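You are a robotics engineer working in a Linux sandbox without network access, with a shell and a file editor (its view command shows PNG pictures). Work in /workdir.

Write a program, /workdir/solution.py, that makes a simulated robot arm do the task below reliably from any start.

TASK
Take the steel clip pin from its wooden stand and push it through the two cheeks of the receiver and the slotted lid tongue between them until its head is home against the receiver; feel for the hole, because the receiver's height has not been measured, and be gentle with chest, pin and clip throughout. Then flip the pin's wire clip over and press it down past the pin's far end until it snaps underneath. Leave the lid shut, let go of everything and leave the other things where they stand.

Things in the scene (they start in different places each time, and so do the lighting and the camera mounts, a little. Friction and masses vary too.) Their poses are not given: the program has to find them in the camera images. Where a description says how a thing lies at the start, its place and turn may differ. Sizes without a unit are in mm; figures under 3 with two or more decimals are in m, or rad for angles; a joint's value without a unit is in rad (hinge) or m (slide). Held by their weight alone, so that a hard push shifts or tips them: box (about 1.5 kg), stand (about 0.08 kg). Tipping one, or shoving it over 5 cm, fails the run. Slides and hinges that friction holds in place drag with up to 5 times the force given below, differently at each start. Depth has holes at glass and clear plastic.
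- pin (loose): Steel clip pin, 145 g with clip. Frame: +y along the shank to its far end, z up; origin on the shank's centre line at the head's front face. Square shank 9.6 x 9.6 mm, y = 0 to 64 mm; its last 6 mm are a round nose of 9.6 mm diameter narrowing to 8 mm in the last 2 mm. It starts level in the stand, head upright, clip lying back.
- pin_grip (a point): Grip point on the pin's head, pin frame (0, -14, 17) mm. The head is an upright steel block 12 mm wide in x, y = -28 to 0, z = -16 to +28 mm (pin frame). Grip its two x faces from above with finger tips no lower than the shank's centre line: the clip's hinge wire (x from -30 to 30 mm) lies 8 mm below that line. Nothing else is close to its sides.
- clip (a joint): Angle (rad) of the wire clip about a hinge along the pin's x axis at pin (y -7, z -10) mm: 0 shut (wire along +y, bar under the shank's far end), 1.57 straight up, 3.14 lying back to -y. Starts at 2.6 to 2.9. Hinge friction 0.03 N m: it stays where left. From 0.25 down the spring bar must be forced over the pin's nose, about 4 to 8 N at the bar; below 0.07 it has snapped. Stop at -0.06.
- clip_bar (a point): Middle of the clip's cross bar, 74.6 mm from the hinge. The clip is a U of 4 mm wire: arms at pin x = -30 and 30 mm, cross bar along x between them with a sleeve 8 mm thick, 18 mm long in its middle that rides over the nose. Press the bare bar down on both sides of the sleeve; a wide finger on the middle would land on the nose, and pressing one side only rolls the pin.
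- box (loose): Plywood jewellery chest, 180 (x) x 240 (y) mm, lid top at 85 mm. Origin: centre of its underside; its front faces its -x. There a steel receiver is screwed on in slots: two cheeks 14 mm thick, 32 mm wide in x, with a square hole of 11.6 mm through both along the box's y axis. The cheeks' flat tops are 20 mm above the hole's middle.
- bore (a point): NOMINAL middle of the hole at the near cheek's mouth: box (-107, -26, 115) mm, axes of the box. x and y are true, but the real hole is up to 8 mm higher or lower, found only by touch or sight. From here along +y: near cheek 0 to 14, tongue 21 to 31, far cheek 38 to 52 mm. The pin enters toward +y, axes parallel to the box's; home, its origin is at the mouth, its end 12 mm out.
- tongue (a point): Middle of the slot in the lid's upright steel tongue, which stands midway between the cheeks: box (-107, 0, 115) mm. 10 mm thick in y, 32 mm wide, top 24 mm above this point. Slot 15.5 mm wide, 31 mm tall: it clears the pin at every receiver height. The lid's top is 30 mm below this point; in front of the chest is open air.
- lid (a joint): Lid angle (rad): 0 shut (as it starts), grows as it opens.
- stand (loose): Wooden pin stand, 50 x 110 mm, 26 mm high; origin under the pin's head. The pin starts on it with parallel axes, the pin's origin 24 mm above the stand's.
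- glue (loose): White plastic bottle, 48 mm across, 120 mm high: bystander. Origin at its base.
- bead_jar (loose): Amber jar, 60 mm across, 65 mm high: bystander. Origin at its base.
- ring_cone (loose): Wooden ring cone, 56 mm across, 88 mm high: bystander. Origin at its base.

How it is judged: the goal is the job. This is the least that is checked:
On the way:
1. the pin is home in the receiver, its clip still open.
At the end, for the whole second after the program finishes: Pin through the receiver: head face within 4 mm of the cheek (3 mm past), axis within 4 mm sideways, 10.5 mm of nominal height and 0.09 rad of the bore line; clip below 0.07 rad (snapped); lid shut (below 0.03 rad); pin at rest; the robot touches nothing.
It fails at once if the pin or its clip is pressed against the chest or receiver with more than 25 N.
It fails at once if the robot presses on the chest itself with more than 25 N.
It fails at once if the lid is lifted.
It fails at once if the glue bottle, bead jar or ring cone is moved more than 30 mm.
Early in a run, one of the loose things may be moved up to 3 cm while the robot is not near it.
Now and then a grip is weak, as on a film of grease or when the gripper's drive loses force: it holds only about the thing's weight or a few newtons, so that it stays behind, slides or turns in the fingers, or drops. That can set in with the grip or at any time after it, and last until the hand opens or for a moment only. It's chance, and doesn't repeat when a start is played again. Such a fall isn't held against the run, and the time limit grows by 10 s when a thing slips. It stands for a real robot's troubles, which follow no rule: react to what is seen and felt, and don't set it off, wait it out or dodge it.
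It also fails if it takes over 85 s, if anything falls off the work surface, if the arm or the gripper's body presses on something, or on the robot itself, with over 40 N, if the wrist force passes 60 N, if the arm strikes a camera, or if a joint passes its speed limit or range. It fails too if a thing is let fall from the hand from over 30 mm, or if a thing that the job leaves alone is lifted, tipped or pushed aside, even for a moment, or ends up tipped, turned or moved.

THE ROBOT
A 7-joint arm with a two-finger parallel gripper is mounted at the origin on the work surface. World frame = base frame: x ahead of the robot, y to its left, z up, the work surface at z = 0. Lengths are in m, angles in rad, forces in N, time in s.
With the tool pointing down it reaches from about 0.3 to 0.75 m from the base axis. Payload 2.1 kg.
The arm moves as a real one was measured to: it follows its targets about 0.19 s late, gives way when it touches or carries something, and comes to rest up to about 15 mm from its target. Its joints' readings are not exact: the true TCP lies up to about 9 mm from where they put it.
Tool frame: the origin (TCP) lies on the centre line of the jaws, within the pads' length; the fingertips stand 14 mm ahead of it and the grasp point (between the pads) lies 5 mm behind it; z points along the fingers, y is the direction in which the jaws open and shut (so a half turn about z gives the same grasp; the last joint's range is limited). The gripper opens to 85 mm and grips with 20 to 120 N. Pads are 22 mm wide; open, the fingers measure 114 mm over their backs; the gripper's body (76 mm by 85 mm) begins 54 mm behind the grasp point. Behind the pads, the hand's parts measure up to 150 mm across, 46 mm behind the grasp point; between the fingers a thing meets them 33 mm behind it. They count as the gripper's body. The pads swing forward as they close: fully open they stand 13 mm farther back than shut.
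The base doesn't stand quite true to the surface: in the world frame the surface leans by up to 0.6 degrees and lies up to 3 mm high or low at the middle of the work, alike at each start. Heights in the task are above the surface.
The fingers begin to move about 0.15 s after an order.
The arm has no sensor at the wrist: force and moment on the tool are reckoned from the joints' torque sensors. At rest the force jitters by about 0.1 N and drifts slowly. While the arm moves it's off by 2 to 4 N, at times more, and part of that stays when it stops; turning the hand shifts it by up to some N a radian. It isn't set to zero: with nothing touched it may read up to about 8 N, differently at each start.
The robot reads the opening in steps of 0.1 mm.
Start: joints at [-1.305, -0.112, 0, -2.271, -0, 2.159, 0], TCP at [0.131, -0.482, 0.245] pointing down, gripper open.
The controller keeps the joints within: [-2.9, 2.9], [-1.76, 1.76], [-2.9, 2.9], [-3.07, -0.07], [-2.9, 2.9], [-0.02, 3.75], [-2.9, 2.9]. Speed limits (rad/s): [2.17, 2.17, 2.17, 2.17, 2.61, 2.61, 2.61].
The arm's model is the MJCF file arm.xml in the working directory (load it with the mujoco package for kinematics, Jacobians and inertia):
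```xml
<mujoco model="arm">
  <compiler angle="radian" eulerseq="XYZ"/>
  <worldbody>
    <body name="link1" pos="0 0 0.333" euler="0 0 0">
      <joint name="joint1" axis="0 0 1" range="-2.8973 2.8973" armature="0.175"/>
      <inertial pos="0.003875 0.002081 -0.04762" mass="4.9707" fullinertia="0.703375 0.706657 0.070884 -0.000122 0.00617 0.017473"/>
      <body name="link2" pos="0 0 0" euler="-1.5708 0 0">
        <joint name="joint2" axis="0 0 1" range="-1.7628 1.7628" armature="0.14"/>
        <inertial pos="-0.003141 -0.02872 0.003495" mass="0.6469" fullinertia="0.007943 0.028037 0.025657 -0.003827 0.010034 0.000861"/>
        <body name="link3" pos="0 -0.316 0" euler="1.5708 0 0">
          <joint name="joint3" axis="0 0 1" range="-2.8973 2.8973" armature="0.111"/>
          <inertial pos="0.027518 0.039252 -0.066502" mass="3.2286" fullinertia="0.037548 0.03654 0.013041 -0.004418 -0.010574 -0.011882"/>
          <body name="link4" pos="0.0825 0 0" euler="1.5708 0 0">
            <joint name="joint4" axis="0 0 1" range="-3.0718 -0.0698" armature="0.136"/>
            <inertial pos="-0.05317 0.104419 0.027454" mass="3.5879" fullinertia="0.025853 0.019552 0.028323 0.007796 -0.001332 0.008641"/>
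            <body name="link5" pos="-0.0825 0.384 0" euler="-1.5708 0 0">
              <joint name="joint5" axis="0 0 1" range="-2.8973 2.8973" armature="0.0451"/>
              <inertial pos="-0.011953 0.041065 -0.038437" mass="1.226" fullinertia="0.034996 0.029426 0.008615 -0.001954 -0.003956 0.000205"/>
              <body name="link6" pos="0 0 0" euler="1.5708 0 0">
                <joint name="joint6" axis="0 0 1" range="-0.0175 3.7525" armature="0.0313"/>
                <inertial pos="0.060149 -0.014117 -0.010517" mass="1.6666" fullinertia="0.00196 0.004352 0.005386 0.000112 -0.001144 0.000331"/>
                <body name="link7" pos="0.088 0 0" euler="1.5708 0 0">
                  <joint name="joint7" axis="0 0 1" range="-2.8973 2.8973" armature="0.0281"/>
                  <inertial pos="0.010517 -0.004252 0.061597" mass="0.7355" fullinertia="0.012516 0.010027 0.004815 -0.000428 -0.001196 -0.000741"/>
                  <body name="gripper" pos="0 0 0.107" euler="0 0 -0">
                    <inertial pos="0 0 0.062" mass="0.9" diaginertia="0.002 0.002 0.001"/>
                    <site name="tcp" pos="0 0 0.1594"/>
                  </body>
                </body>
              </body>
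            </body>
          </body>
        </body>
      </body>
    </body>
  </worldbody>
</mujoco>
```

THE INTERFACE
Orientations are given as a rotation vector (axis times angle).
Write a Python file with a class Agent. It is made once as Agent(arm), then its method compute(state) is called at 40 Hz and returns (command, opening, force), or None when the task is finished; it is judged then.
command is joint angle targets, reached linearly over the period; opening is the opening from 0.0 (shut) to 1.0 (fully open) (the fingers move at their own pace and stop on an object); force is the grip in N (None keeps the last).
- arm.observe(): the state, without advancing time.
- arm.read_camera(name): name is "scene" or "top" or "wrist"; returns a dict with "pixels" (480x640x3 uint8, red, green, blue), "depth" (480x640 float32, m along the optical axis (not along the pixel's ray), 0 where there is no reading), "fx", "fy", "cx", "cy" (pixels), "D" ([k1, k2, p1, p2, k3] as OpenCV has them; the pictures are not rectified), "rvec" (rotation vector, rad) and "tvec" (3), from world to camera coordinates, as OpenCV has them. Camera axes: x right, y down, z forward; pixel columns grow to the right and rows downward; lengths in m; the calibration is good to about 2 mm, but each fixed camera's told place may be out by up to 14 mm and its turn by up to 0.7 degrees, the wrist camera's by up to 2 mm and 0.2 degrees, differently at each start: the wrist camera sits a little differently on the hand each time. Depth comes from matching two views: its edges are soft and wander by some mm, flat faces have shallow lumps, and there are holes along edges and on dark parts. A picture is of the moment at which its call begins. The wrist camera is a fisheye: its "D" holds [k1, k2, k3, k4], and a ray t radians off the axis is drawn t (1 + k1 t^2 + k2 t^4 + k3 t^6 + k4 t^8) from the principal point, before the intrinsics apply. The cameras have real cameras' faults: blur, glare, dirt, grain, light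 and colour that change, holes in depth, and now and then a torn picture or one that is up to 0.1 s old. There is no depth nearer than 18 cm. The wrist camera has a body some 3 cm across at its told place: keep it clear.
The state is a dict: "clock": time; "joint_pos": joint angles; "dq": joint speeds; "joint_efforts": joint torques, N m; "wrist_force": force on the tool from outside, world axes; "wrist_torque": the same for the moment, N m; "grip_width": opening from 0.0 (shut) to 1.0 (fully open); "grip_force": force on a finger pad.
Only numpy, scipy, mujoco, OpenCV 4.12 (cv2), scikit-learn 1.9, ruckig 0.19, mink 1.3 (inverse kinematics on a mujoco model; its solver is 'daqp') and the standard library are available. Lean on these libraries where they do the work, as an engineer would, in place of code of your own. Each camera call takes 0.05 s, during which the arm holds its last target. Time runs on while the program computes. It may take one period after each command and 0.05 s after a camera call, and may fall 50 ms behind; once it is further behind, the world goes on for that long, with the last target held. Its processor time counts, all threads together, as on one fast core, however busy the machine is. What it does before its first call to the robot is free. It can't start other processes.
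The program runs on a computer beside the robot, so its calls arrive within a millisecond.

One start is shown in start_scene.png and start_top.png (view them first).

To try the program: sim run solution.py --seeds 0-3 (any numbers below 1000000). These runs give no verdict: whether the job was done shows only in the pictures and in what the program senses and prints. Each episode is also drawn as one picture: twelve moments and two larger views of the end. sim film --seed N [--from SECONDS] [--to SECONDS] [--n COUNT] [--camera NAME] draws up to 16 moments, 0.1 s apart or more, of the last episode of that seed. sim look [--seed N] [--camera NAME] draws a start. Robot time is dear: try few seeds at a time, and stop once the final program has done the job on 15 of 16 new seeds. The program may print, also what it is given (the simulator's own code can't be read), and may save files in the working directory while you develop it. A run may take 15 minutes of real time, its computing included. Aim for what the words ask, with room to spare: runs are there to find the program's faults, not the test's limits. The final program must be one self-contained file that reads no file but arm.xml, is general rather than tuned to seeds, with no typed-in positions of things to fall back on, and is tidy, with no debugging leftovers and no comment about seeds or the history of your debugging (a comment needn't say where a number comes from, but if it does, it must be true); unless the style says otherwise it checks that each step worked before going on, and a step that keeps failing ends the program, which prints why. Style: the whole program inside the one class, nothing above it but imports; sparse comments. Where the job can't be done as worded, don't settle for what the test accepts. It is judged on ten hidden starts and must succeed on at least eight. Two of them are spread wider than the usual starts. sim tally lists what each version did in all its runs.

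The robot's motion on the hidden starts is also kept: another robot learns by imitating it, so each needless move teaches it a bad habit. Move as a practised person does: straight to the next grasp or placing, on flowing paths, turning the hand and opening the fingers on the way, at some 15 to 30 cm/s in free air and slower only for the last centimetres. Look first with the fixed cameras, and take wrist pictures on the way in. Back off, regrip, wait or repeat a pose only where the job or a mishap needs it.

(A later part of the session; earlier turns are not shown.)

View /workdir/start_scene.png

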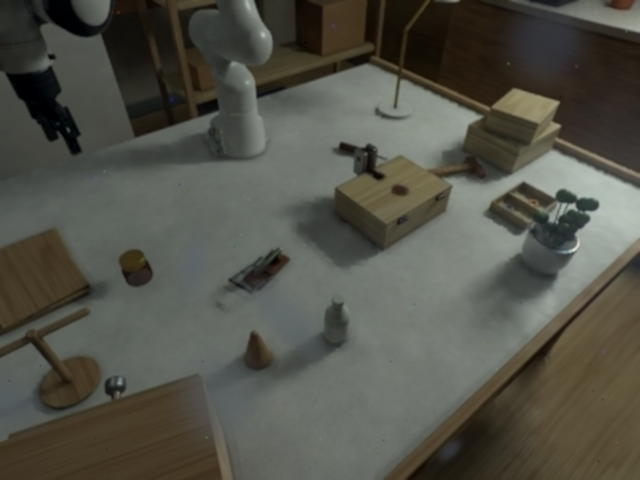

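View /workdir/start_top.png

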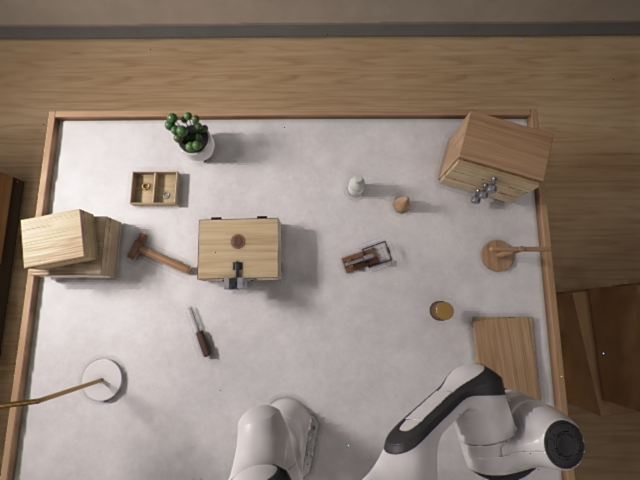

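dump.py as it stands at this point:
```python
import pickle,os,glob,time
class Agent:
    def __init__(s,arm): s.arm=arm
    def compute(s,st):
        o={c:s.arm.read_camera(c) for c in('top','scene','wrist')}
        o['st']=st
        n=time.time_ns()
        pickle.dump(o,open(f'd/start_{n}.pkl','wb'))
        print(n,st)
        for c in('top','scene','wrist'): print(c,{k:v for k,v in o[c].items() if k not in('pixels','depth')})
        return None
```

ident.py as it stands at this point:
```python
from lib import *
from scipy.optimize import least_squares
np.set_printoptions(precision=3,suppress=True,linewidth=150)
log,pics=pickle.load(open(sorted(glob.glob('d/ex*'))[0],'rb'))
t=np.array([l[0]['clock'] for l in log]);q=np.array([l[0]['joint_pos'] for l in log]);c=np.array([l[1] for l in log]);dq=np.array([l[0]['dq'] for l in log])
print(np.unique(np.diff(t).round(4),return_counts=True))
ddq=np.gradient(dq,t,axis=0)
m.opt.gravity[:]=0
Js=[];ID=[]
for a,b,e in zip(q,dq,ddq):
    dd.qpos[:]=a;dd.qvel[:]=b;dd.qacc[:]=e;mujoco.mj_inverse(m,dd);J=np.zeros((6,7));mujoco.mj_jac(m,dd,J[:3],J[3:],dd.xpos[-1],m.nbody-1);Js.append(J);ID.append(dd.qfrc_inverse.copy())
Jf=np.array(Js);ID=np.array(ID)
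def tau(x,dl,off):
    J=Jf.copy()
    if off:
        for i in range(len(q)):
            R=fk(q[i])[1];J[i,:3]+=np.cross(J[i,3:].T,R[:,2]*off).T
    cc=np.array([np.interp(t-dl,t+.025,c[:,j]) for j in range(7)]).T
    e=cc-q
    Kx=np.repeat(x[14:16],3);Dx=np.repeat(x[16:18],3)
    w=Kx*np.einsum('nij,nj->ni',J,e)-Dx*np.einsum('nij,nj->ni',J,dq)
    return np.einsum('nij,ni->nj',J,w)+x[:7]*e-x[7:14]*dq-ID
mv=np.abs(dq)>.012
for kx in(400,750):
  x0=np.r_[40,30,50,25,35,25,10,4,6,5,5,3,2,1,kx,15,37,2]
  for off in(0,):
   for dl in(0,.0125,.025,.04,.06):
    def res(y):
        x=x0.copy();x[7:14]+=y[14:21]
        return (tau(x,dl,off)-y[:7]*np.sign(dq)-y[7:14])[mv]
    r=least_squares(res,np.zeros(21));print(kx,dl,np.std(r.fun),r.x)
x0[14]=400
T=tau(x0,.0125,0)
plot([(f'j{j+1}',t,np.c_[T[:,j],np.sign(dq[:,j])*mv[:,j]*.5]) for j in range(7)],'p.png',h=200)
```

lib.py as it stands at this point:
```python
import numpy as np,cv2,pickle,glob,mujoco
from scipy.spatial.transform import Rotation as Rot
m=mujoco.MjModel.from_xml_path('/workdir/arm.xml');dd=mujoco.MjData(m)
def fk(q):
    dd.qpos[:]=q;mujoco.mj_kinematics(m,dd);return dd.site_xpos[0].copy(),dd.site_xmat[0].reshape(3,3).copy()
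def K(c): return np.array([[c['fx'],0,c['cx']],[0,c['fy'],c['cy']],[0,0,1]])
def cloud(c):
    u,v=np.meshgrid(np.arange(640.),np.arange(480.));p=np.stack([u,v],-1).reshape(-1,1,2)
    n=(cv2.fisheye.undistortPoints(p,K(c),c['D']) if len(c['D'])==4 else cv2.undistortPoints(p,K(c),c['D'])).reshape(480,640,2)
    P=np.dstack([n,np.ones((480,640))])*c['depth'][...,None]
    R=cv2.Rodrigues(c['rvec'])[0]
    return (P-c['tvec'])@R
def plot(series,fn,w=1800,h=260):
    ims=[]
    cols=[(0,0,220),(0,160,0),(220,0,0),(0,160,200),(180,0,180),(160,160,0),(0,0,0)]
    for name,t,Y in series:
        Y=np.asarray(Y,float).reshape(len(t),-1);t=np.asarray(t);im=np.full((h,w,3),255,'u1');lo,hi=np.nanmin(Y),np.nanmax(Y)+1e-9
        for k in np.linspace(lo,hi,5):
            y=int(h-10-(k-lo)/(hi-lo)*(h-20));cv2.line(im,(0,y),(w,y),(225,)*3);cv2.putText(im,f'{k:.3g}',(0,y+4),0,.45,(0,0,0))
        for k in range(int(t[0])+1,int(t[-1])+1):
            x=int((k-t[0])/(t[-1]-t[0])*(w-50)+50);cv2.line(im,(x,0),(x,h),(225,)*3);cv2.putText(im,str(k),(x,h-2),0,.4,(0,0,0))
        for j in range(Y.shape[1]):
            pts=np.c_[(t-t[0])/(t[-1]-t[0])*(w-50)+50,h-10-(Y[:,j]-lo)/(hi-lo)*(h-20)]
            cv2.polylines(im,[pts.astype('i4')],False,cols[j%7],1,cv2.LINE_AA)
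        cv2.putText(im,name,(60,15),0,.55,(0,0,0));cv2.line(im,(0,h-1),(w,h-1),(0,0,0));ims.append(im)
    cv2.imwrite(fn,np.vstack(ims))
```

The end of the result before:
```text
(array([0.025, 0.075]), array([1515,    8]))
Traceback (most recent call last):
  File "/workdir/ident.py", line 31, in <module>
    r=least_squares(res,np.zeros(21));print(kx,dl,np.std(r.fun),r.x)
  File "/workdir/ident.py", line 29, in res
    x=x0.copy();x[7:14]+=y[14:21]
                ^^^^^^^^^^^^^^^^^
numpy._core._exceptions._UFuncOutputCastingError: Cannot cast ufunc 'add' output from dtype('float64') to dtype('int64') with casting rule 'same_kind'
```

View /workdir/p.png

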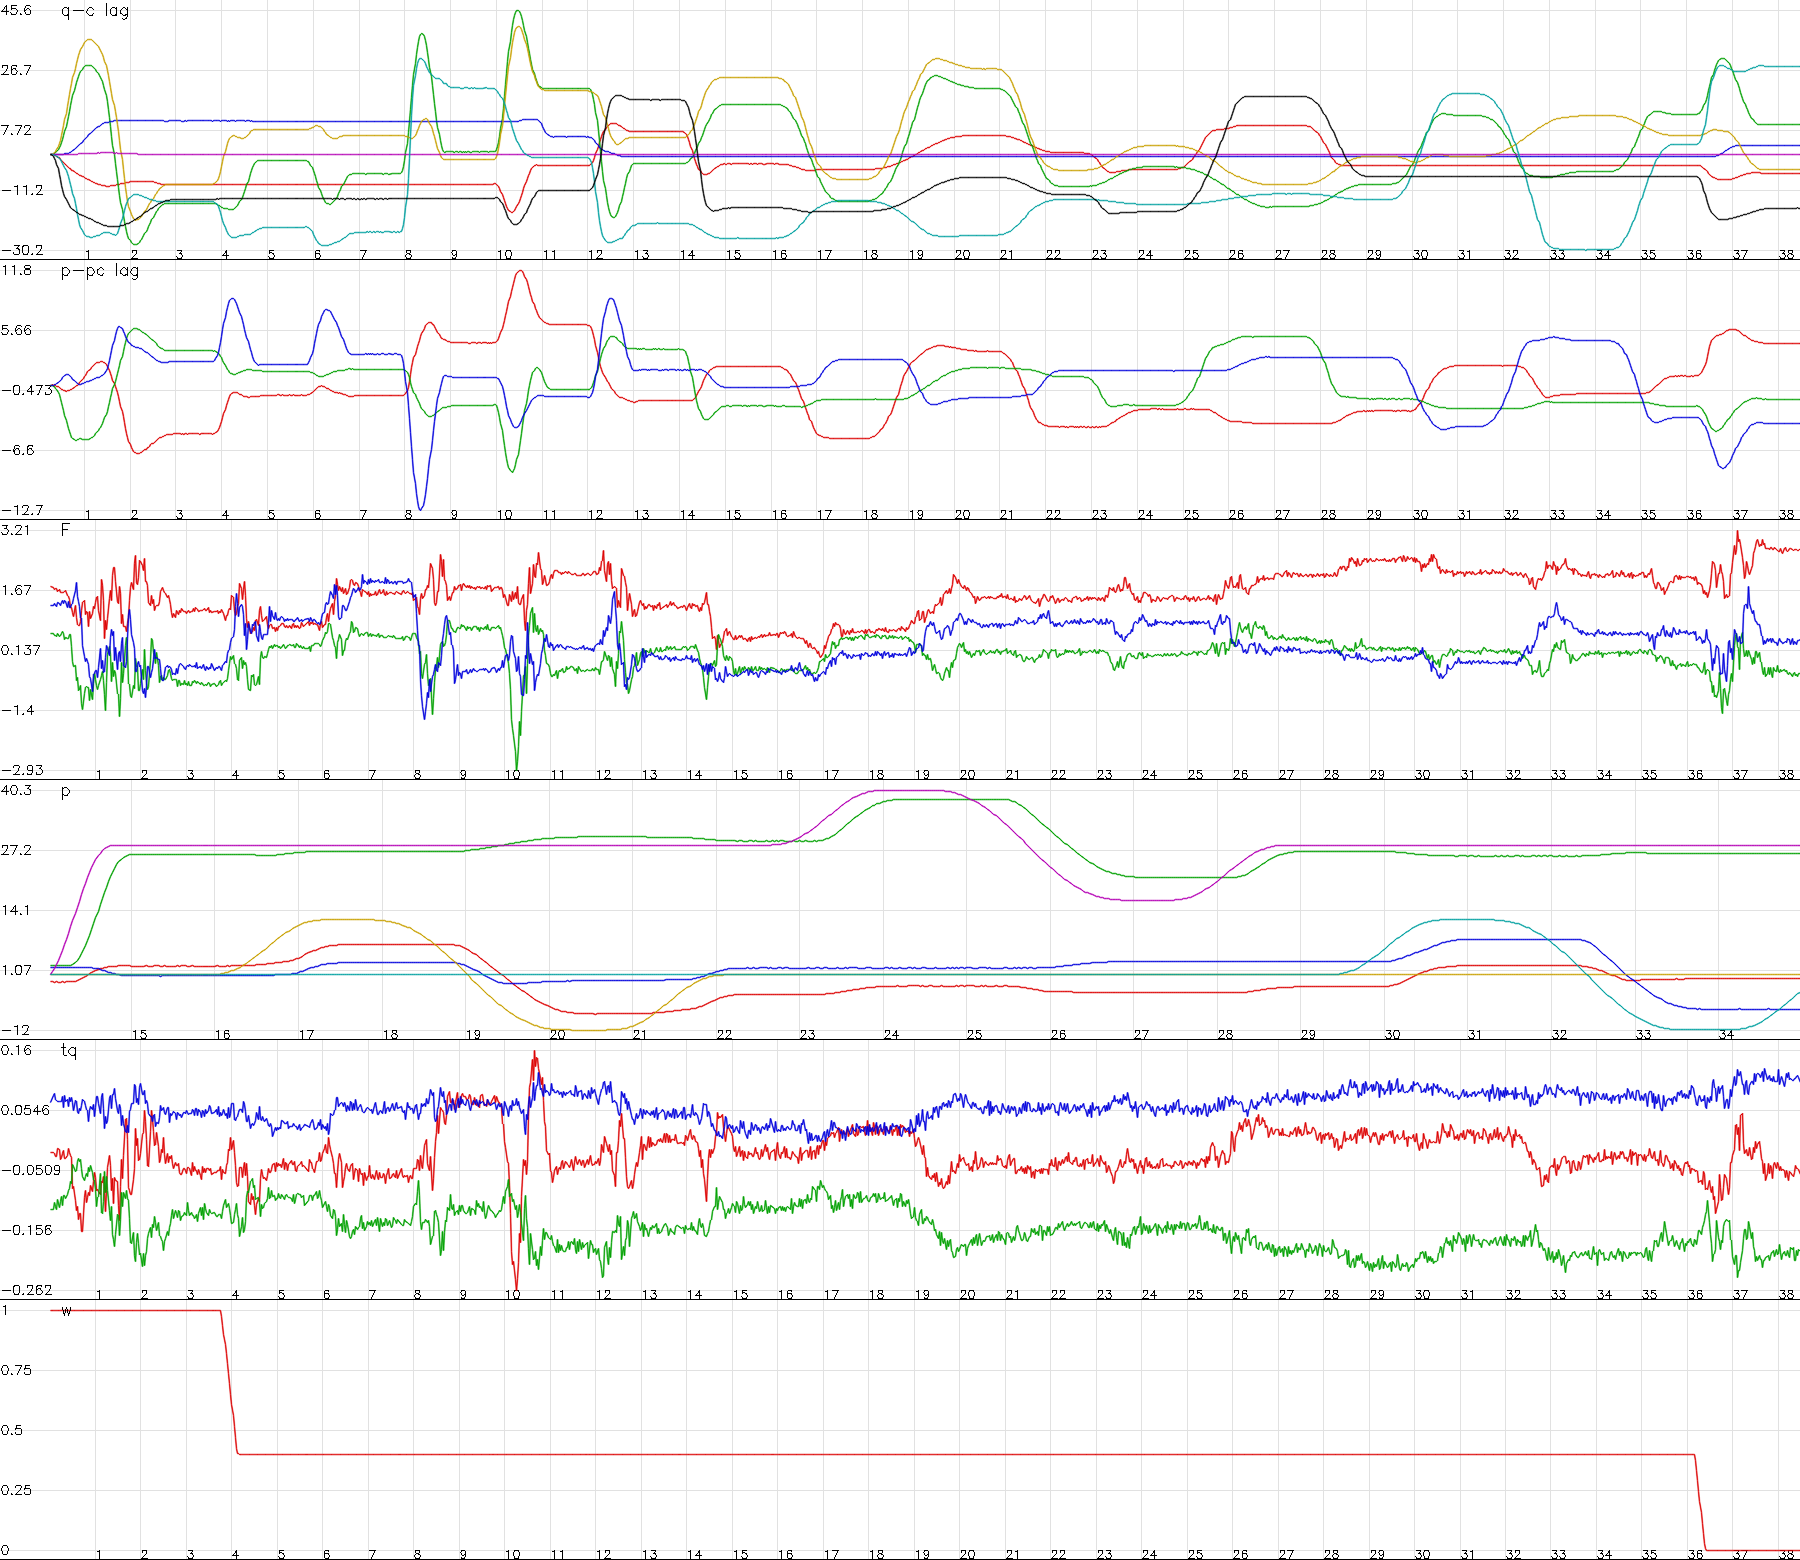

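```bash
cd /workdir; sed -i 's/x0=np.r_\[40,/x0=np.r_[40.,/' ident.py; python ident.py
```

View /workdir/p.png

```text
(array([0.025, 0.075]), array([1515,    8]))
400 0 0.5606935397213588 [  0.821   1.033   2.397   1.098   8.645   0.802   0.34   -0.167   0.01    0.956  -0.212  30.637  -0.095   0.024   8.712   6.899 -21.277   4.516
  -0.      0.568   1.078]
400 0.0125 0.44687962835913936 [  0.796   1.018   2.006   1.036 -17.501   0.793   0.342  -0.19    0.001   0.7    -0.224 -11.66   -0.096   0.023   7.348   5.945 -17.197   3.807
  -0.      0.479   0.924]
400 0.025 0.3345137071727839 [  0.772   1.003   1.615   0.975 -24.85    0.785   0.344  -0.213  -0.008   0.443  -0.237  39.662  -0.096   0.022   5.985   4.991 -13.118   3.098
   0.      0.39    0.769]
400 0.04 0.21183919826738667 [  0.747   0.994   1.158   0.9   -19.814   0.776   0.346  -0.235  -0.02    0.141  -0.253 -40.445  -0.097   0.022   4.285   3.724  -8.361   2.158
  -0.      0.27    0.58 ]
400 0.06 0.08776999270958231 [ 0.718  0.986  0.559  0.802  7.368  0.764  0.349 -0.262 -0.036 -0.256 -0.277 -1.247 -0.097  0.022  1.982  1.957 -2.142  0.85  -0.     0.103  0.326]
750 0 1.5575996812201807 [   1.371    1.209    7.142    2.291  -31.656    0.732    0.34    -0.242    0.298    4.008   -0.205 -179.594   -0.13     0.024   21.558   22.308
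  -61.13    13.593   -0.      -1.517    1.078]
750 0.0125 1.3712730759035303 [  1.333   1.194   6.395   2.181 -30.356   0.728   0.342  -0.28    0.281   3.512  -0.227   2.278  -0.134   0.023  19.337  20.69  -53.487  12.433
   0.     -1.507   0.924]
750 0.025 1.187715060093446 [  1.295   1.179   5.649   2.07   -1.1     0.724   0.344  -0.318   0.265   3.017  -0.25  -62.427  -0.139   0.022  17.116  19.072 -45.844  11.272
  -0.     -1.498   0.769]
750 0.04 0.981216962242511 [  1.257   1.174   4.776   1.936  64.296   0.719   0.346  -0.355   0.243   2.435  -0.281  37.769  -0.144   0.022  14.348  16.928 -36.93    9.736
  -0.     -1.486   0.58 ]
750 0.06 0.722601404593436 [  1.211   1.177   3.629   1.758  -0.861   0.712   0.349  -0.398   0.213   1.668  -0.323  34.406  -0.151   0.022  10.597  13.94  -25.275   7.598
  -0.     -1.471   0.326]
```

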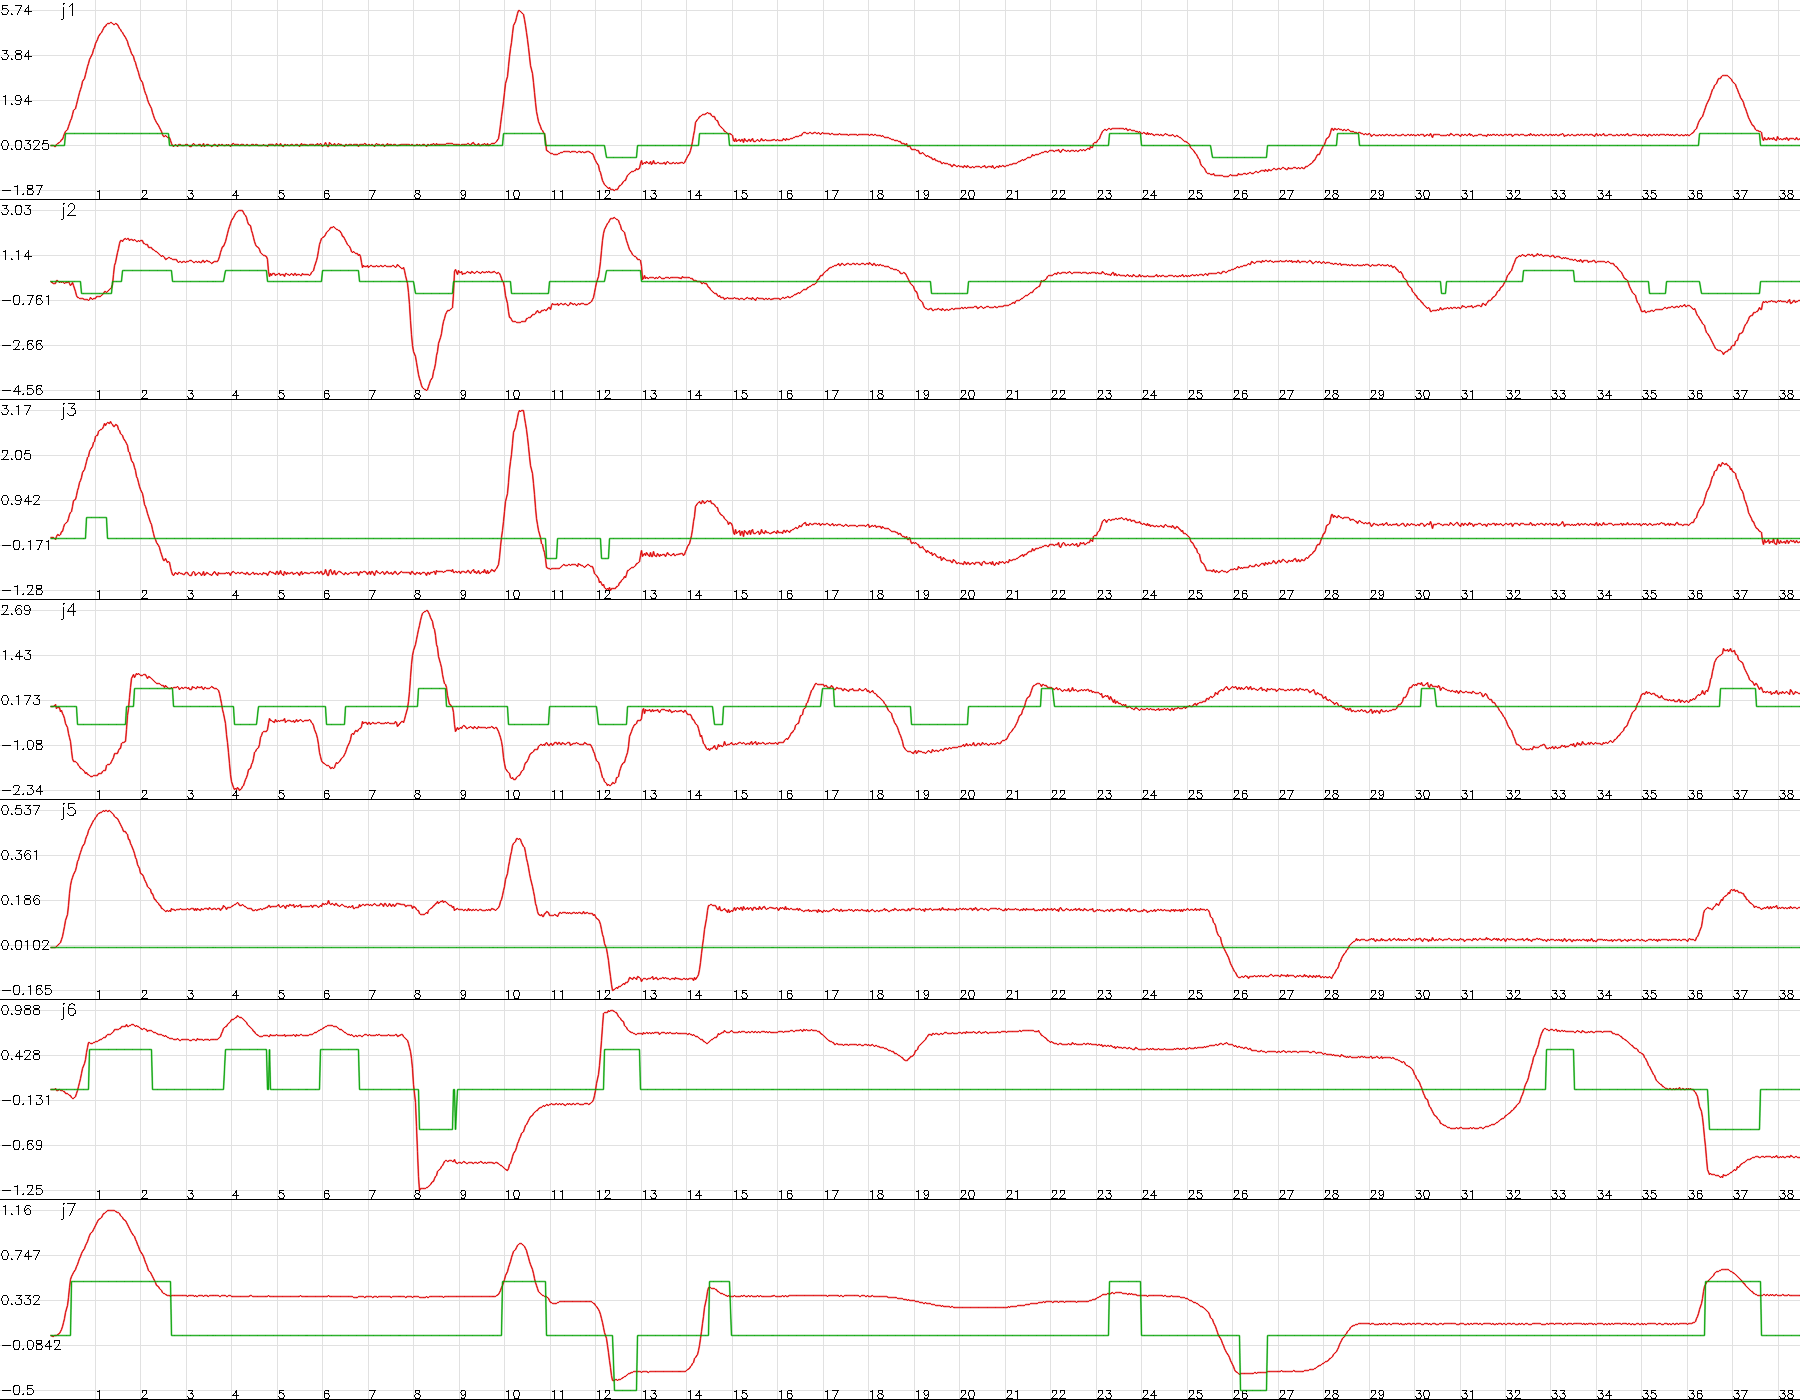

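```bash
cd /workdir; python - <<'E'
s=open('ident.py').read().split('for kx in')[0]
exec(s)
x0=np.r_[40.,30,50,25,35,25,10,4,6,5,5,3,2,1,400,15,37,2]
mv=np.abs(dq)>.006
for dl in(.05,.06,.065,.07,.075,.08,.09):
  for off in (0,.0,):
    def res(y):
        x=y[14:]*x0
        return np.r_[(tau(x,dl,off)-y[:7]*np.sign(dq)-y[7:14])[mv],.3*(y[14:]-1),.01*y[:14]]
    r=least_squares(res,np.r_[np.zeros(14),np.ones(18)],loss='soft_l1',f_scale=.1);print(dl,np.std(r.fun),r.x[:14],r.x[14:]*x0);break
T=tau(x0,.07,0)
plot([(f'j{j+1}',t,np.c_[T[:,j],np.sign(dq[:,j])*mv[:,j]*.5]) for j in range(7)],'p.png',h=200)
im=[cv2.resize(pics[i]['pixels'][a:a+220,b:b+150,::-1],None,fx=4,fy=4,interpolation=cv2.INTER_CUBIC) for i,a,b in((3,140,245),(5,0,260),(7,0,260))]
cv2.imwrite('m.png',np.hstack(im))
E
```

View /workdir/p.png

View /workdir/m.png

```text
(array([0.025, 0.075]), array([1515,    8]))
0.05 0.0752258362788706 [ 0.62   0.91   0.505  0.672 -0.     0.659  0.296 -0.215 -0.067 -0.171 -0.225  0.    -0.086  0.023] [ 37.413  27.731  39.594  22.39   35.     19.435   6.206   5.852   6.948   2.359   5.224   3.      1.666   0.868 338.338  15.503  34.345   2.535]
0.06 0.0771317955928727 [ 0.693  0.961  0.549  0.74   0.     0.728  0.326 -0.243 -0.068 -0.171 -0.262  0.    -0.095  0.024] [ 43.138  29.59   40.929  25.263  35.     22.121   7.463   6.297   7.446   2.398   5.752   3.      1.75    0.929 371.214  16.033  34.447   2.608]
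0.065 0.08026710106749942 [ 0.736  0.988  0.572  0.776  0.     0.767  0.344 -0.259 -0.068 -0.172 -0.282 -0.    -0.1    0.025] [ 46.856  30.601  41.494  26.826  35.     23.642   8.207   6.582   7.721   2.394   6.031   3.      1.791   0.961 389.021  16.384  34.409   2.663]
0.07 0.08533165260351565 [ 0.782  1.018  0.594  0.812 -0.     0.811  0.365 -0.278 -0.071 -0.174 -0.302 -0.    -0.105  0.025] [ 51.345  31.774  41.834  28.452  35.     25.269   9.034   6.919   8.018   2.38    6.314   3.      1.828   0.993 407.311  16.841  34.252   2.738]
0.075 0.09270260957119239 [ 0.836  1.052  0.616  0.85   0.     0.859  0.389 -0.298 -0.075 -0.176 -0.322 -0.    -0.11   0.026] [ 56.644  33.144  41.819  30.144  35.     27.05    9.943   7.293   8.346   2.348   6.6     3.      1.862   1.027 426.883  17.421  34.052   2.823]
0.08 0.10058353382294337 [ 0.886  1.087  0.638  0.887  0.     0.906  0.411 -0.317 -0.08  -0.176 -0.341  0.    -0.115  0.027] [ 61.477  34.584  41.424  31.714  35.     28.779  10.812   7.553   8.646   2.367   6.831   3.      1.872   1.05  445.556  18.009  33.56    2.893]
0.09 0.1225549298970961 [ 1.003  1.166  0.675  0.964 -0.     1.007  0.46  -0.358 -0.09  -0.177 -0.382 -0.    -0.125  0.028] [ 72.911  37.659  39.316  34.712  35.     32.592  12.75    8.056   9.242   2.312   7.213   3.      1.88    1.083 486.722  19.174  32.527   3.03 ]
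```

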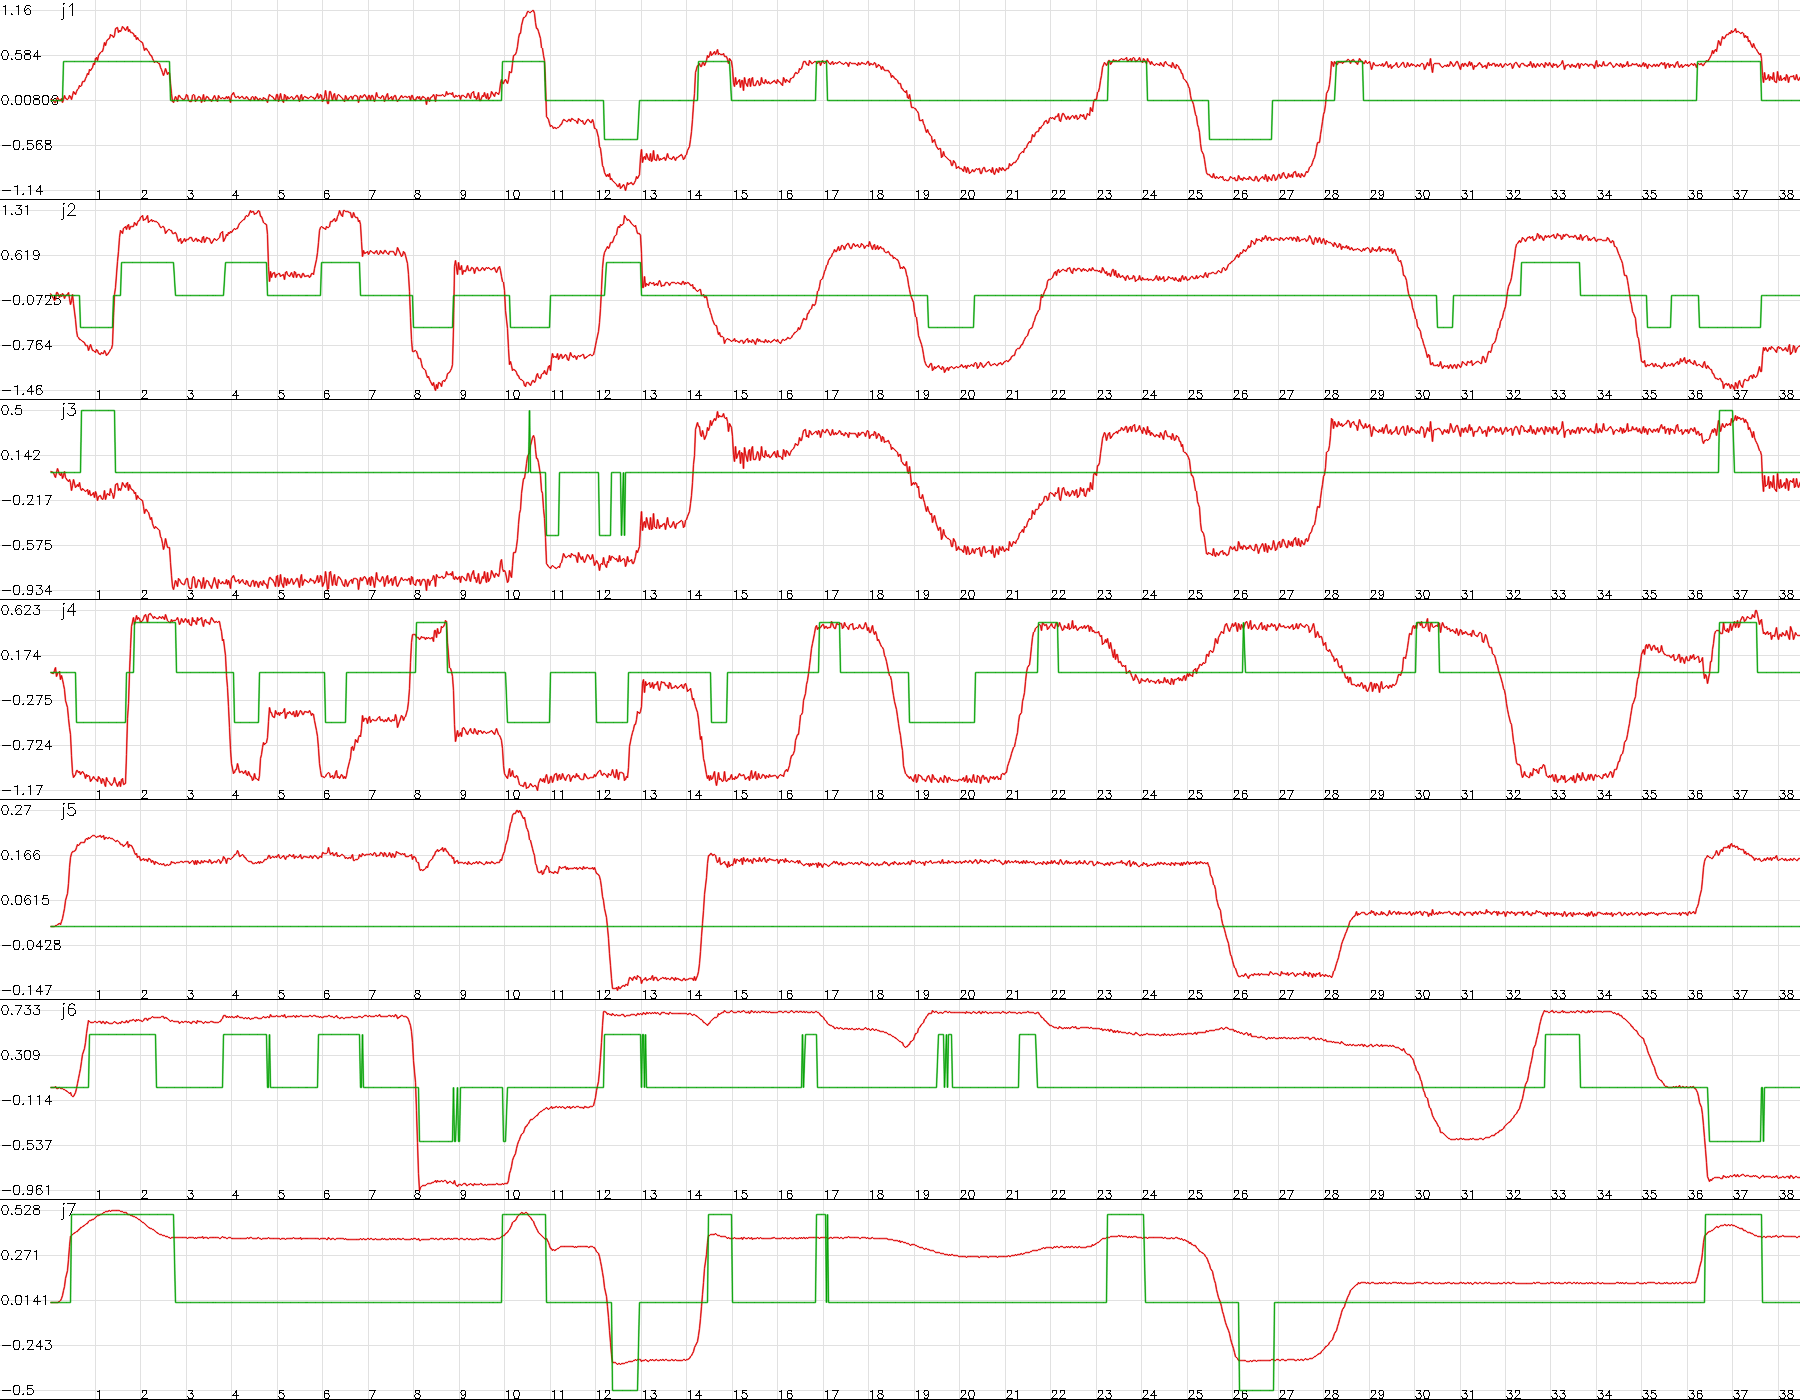

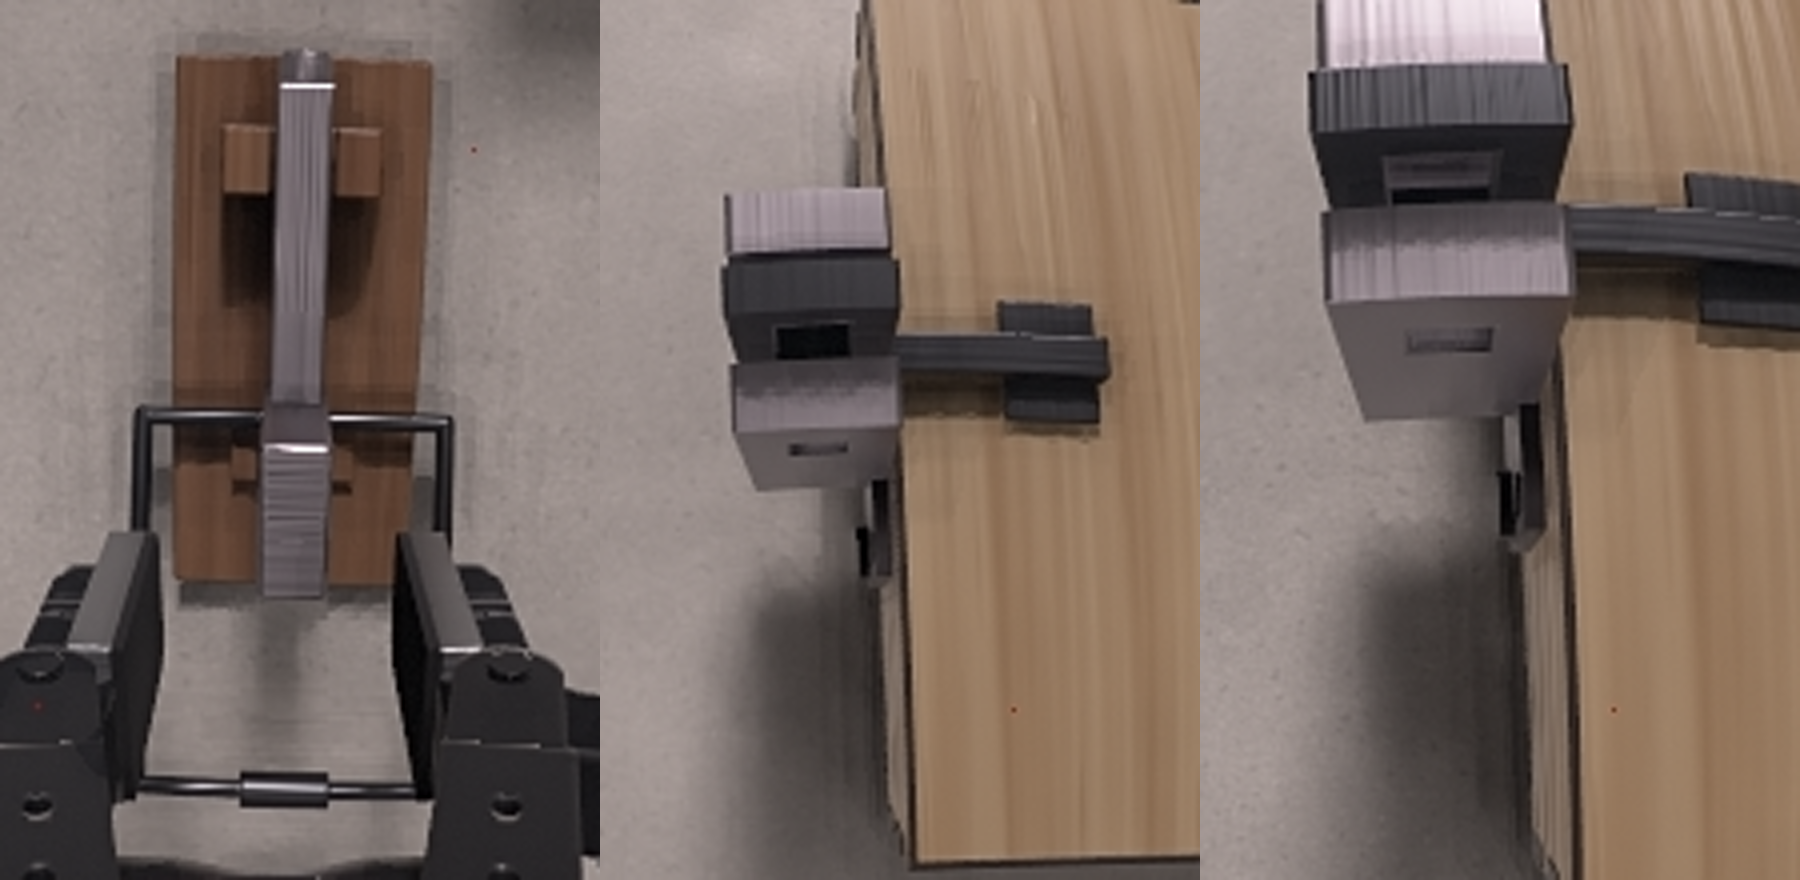

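```bash
cd /workdir; sim run dump.py --seeds 4-15 >/dev/null; ls d | wc -l
cat > fake.py <<'E'
import numpy as np,mujoco
class Fake:
    def __init__(s,seed,lp=0.):
        r=np.random.default_rng(seed);s.r=r
        s.m=m=mujoco.MjModel.from_xml_path('/workdir/arm.xml');m.opt.gravity[:]=0;m.opt.timestep=.001;m.opt.integrator=3
        m.dof_frictionloss[:]=np.array([.75,1,.57,.78,.7,.77,.35])*r.uniform(.75,1.25,7);m.dof_solimp[:]=[.99,.999,.001,.5,2];m.dof_solref[:]=[.004,1];m.dof_damping[:]=[1,1,.3,.3,.1,.1,.15]
        s.b=r.normal(0,1,7)*[.2,.2,.2,.2,.08,.08,.03];s.d=mujoco.MjData(m);s.d.qpos[:]=[-1.305,-.112,0,-2.271,0,2.159,0];s.c=s.d.qpos.copy();s.h=[s.c.copy()]*100;s.lp=lp;s.f=s.c.copy()
    def step(s,c,n=25):
        m,d=s.m,s.d;J=np.zeros((6,7));c0=s.c;s.c=c.copy()
        for i in range(n):
            s.h.append(c0+(c-c0)*min(1,(i+1)/25));s.h.pop(0)
            u=s.h[-int(67-s.lp*1000)];s.f+=(u-s.f)*(.001/(s.lp+.001))
            mujoco.mj_step1(m,d);mujoco.mj_jac(m,d,J[:3],J[3:],d.xpos[-1],m.nbody-1)
            e=s.f-d.qpos
            d.qfrc_applied[:]=s.b+np.array([40,30,50,25,35,25,10])*e-np.array([4,6,5,5,3,2,1])*d.qvel+J.T@(np.repeat([400,15],3)*(J@e)-np.repeat([37,2],3)*(J@d.qvel))
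            mujoco.mj_step2(m,d)
    def state(s): return dict(clock=s.d.time,joint_pos=s.d.qpos+s.r.normal(0,2e-5,7),dq=s.d.qvel+s.r.normal(0,7e-4,7))
E
cat > tune.py <<'E'
from lib import *
from fake import Fake
import itertools
from multiprocessing import Pool
DOWN=np.array([[0,-1,0],[-1,0,0],[0,0,-1.]])
def jac(q):
    dd.qpos[:]=q;mujoco.mj_kinematics(m,dd);mujoco.mj_comPos(m,dd);J=np.zeros((6,7));mujoco.mj_jacSite(m,dd,J[:3],J[3:],0);F=np.zeros((6,7));mujoco.mj_jac(m,dd,F[:3],F[3:],dd.xpos[-1],m.nbody-1);return J,F
def ref():
    q=np.array([-1.305,-.112,0,-2.271,0,2.159,0]);p,R=fk(q);x=np.r_[p,np.arctan2(R[1,0],R[0,0])+np.pi/2];X=[x]*20
    for g,v,h in(([.45,-.25,.13,.3],.3,0),([.45,-.25,.06,.3],.15,0),([.451,-.25,.04,.3],.05,30),([.45,-.25,.08,.3],.15,0),([.5,-.1,.14,-.2],.22,0),([.503,-.07,.13,-.2],.08,15),([.504,-.06,.131,-.19],.03,0),([.518,.01,.131,-.19],.04,30),([.518,.01,.134,-.19],.005,0),([.518,.01,.128,-.19],.005,30)):
        n=int(np.linalg.norm((np.array(g)-X[-1])[:3])/v*40)+1;X+=list(np.linspace(X[-1],g,n+1)[1:])+[np.array(g)]*h
    X=np.array(X);k=np.convolve(np.ones(12)/12,np.ones(6)/6);X=np.array([np.convolve(X[:,i],k,'valid') for i in range(4)]).T;Q=[]
    for x in X:
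        for i in range(3):
            p,R=fk(q);J=jac(q)[0];J[:,2]=0;q=q+np.linalg.lstsq(J,np.r_[x[:3]-p,Rot.from_matrix(Rot.from_rotvec([0,0,x[3]]).as_matrix()@DOWN@R.T).as_rotvec()],rcond=None)[0]
        Q.append(q)
    return np.array(Q)
Q=ref();FR=np.array([.75,1,.57,.78,.7,.77,.35])
def run(a,seed,lp):
    kf,e0,ki,kp,v0=a
    f=Fake(seed,lp);I=np.zeros(7);E=[];M=np.zeros((7,7))
    for k in range(5,len(Q)-1):
        st=f.state();q=st['joint_pos'];J,F=jac(Q[k]);mujoco.mj_crb(m,dd);mujoco.mj_fullM(m,M,dd.qM) if hasattr(dd,'qM') else mujoco.mj_fullM(m,dd,M)
        Kp=np.diag([40.,30,50,25,35,25,10])+F.T@np.diag(np.repeat([400.,15],3))@F;Kd=np.diag([5,7,5.3,5.3,3.1,2.1,1.15])+F.T@np.diag(np.repeat([37.,2],3))@F
        v=(Q[k+1]-Q[k-1])*20;ac=(Q[k+1]-2*Q[k]+Q[k-1])*1600;e=.7*Q[k-4]+.3*Q[k-3]-q
        ep=e+((Q[k-3]-Q[k-4])*40-st['dq'])*.06
        I=np.clip(I+ki*.025*(Kp@np.clip(e,-.004,.004)),-FR*.8,FR*.8)
        tau=Kd@v+M@ac+kf*FR*np.clip(v/v0+ep/e0,-1,1)+I
        f.step(Q[k]+kp*ep+np.linalg.solve(Kp,tau));E.append(np.r_[J@e,np.abs(v).max(),f.d.qvel])
    return np.array(E)
def sc(a):
    E=np.vstack([run(a,s,lp)[100:] for s,lp in((0,0),(1,.04),(2,0),(3,.04))]);E=E[E[:,6]<.15]
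    n=np.linalg.norm(E[:,:3],axis=1)*1e3;return a,np.sqrt((n**2).mean()).round(2),np.percentile(n,98).round(2),(np.sqrt((E[:,3:6]**2).sum(1).mean())*1e3).round(2),(np.abs(np.diff(E[:,7:],axis=0)).mean()*1e3).round(2)
if __name__=='__main__':
    R=Pool(4).map(sc,list(itertools.product((.7,.9),(.001,.003),(1.5,4),(0,.6,1.2),(.004,.015))))
    for r in sorted(R,key=lambda r:r[1]):print(*r)
E
time OMP_NUM_THREADS=1 python tune.py
```

```text
17
multiprocessing.pool.RemoteTraceback: 
"""
Traceback (most recent call last):
  File "/workdir/tune.py", line 32, in sc
    E=np.vstack([run(a,s,lp)[100:] for s,lp in((0,0),(1,.04),(2,0),(3,.04))]);E=E[E[:,6]<.15]
                 ~~~^^^^^^^^
  File "/workdir/tune.py", line 23, in run
    st=f.state();q=st['joint_pos'];J,F=jac(Q[k]);mujoco.mj_crb(m,dd);mujoco.mj_fullM(m,M,dd.qM) if hasattr(dd,'qM') else mujoco.mj_fullM(m,dd,M)
                                                                     ~~~~~~~~~~~~~~~^^^^^^^^^^^
TypeError: mj_fullM(): incompatible function arguments. The following argument types are supported:
    1. (m: mujoco._structs.MjModel, d: mujoco._structs.MjData, dst: typing.Annotated[numpy.typing.NDArray[numpy.float64], "[m, n]", "flags.writeable", "flags.c_contiguous"]) -> None

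Invoked with: <mujoco._structs.MjModel object at 0x7fe2991af930>, array([[0., 0., 0., 0., 0., 0., 0.],
       [0., 0., 0., 0., 0., 0., 0.],
       [0., 0., 0., 0., 0., 0., 0.],
       [0., 0., 0., 0., 0., 0., 0.],
       [0., 0., 0., 0., 0., 0., 0.],
       [0., 0., 0., 0., 0., 0., 0.],
       [0., 0., 0., 0., 0., 0., 0.]]), array([0., 0., 0., 0., 0., 0., 0., 0., 0., 0., 0., 0., 0., 0., 0., 0., 0.,
       0., 0., 0., 0., 0., 0., 0., 0., 0., 0., 0.])
"""

The above exception was the direct cause of the following exception:

Traceback (most recent call last):
  File "/workdir/tune.py", line 35, in <module>
    R=Pool(4).map(sc,list(itertools.product((.7,.9),(.001,.003),(1.5,4),(0,.6,1.2),(.004,.015))))
TypeError: mj_fullM(): incompatible function arguments. The following argument types are supported:
    1. (m: mujoco._structs.MjModel, d: mujoco._structs.MjData, dst: typing.Annotated[numpy.typing.NDArray[numpy.float64], "[m, n]", "flags.writeable", "flags.c_contiguous"]) -> None

Invoked with: <mujoco._structs.MjModel object at 0x7fe2991af930>, array([[0., 0., 0., 0., 0., 0., 0.],
       [0., 0., 0., 0., 0., 0., 0.],
       [0., 0., 0., 0., 0., 0., 0.],
       [0., 0., 0., 0., 0., 0., 0.],
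       [0., 0., 0., 0., 0., 0., 0.],
       [0., 0., 0., 0., 0., 0., 0.],
       [0., 0., 0., 0., 0., 0., 0.]]), array([0., 0., 0., 0., 0., 0., 0., 0., 0., 0., 0., 0., 0., 0., 0., 0., 0.,
       0., 0., 0., 0., 0., 0., 0., 0., 0., 0., 0.])

real	0m1.483s
user	0m1.123s
sys	0m0.223s
```

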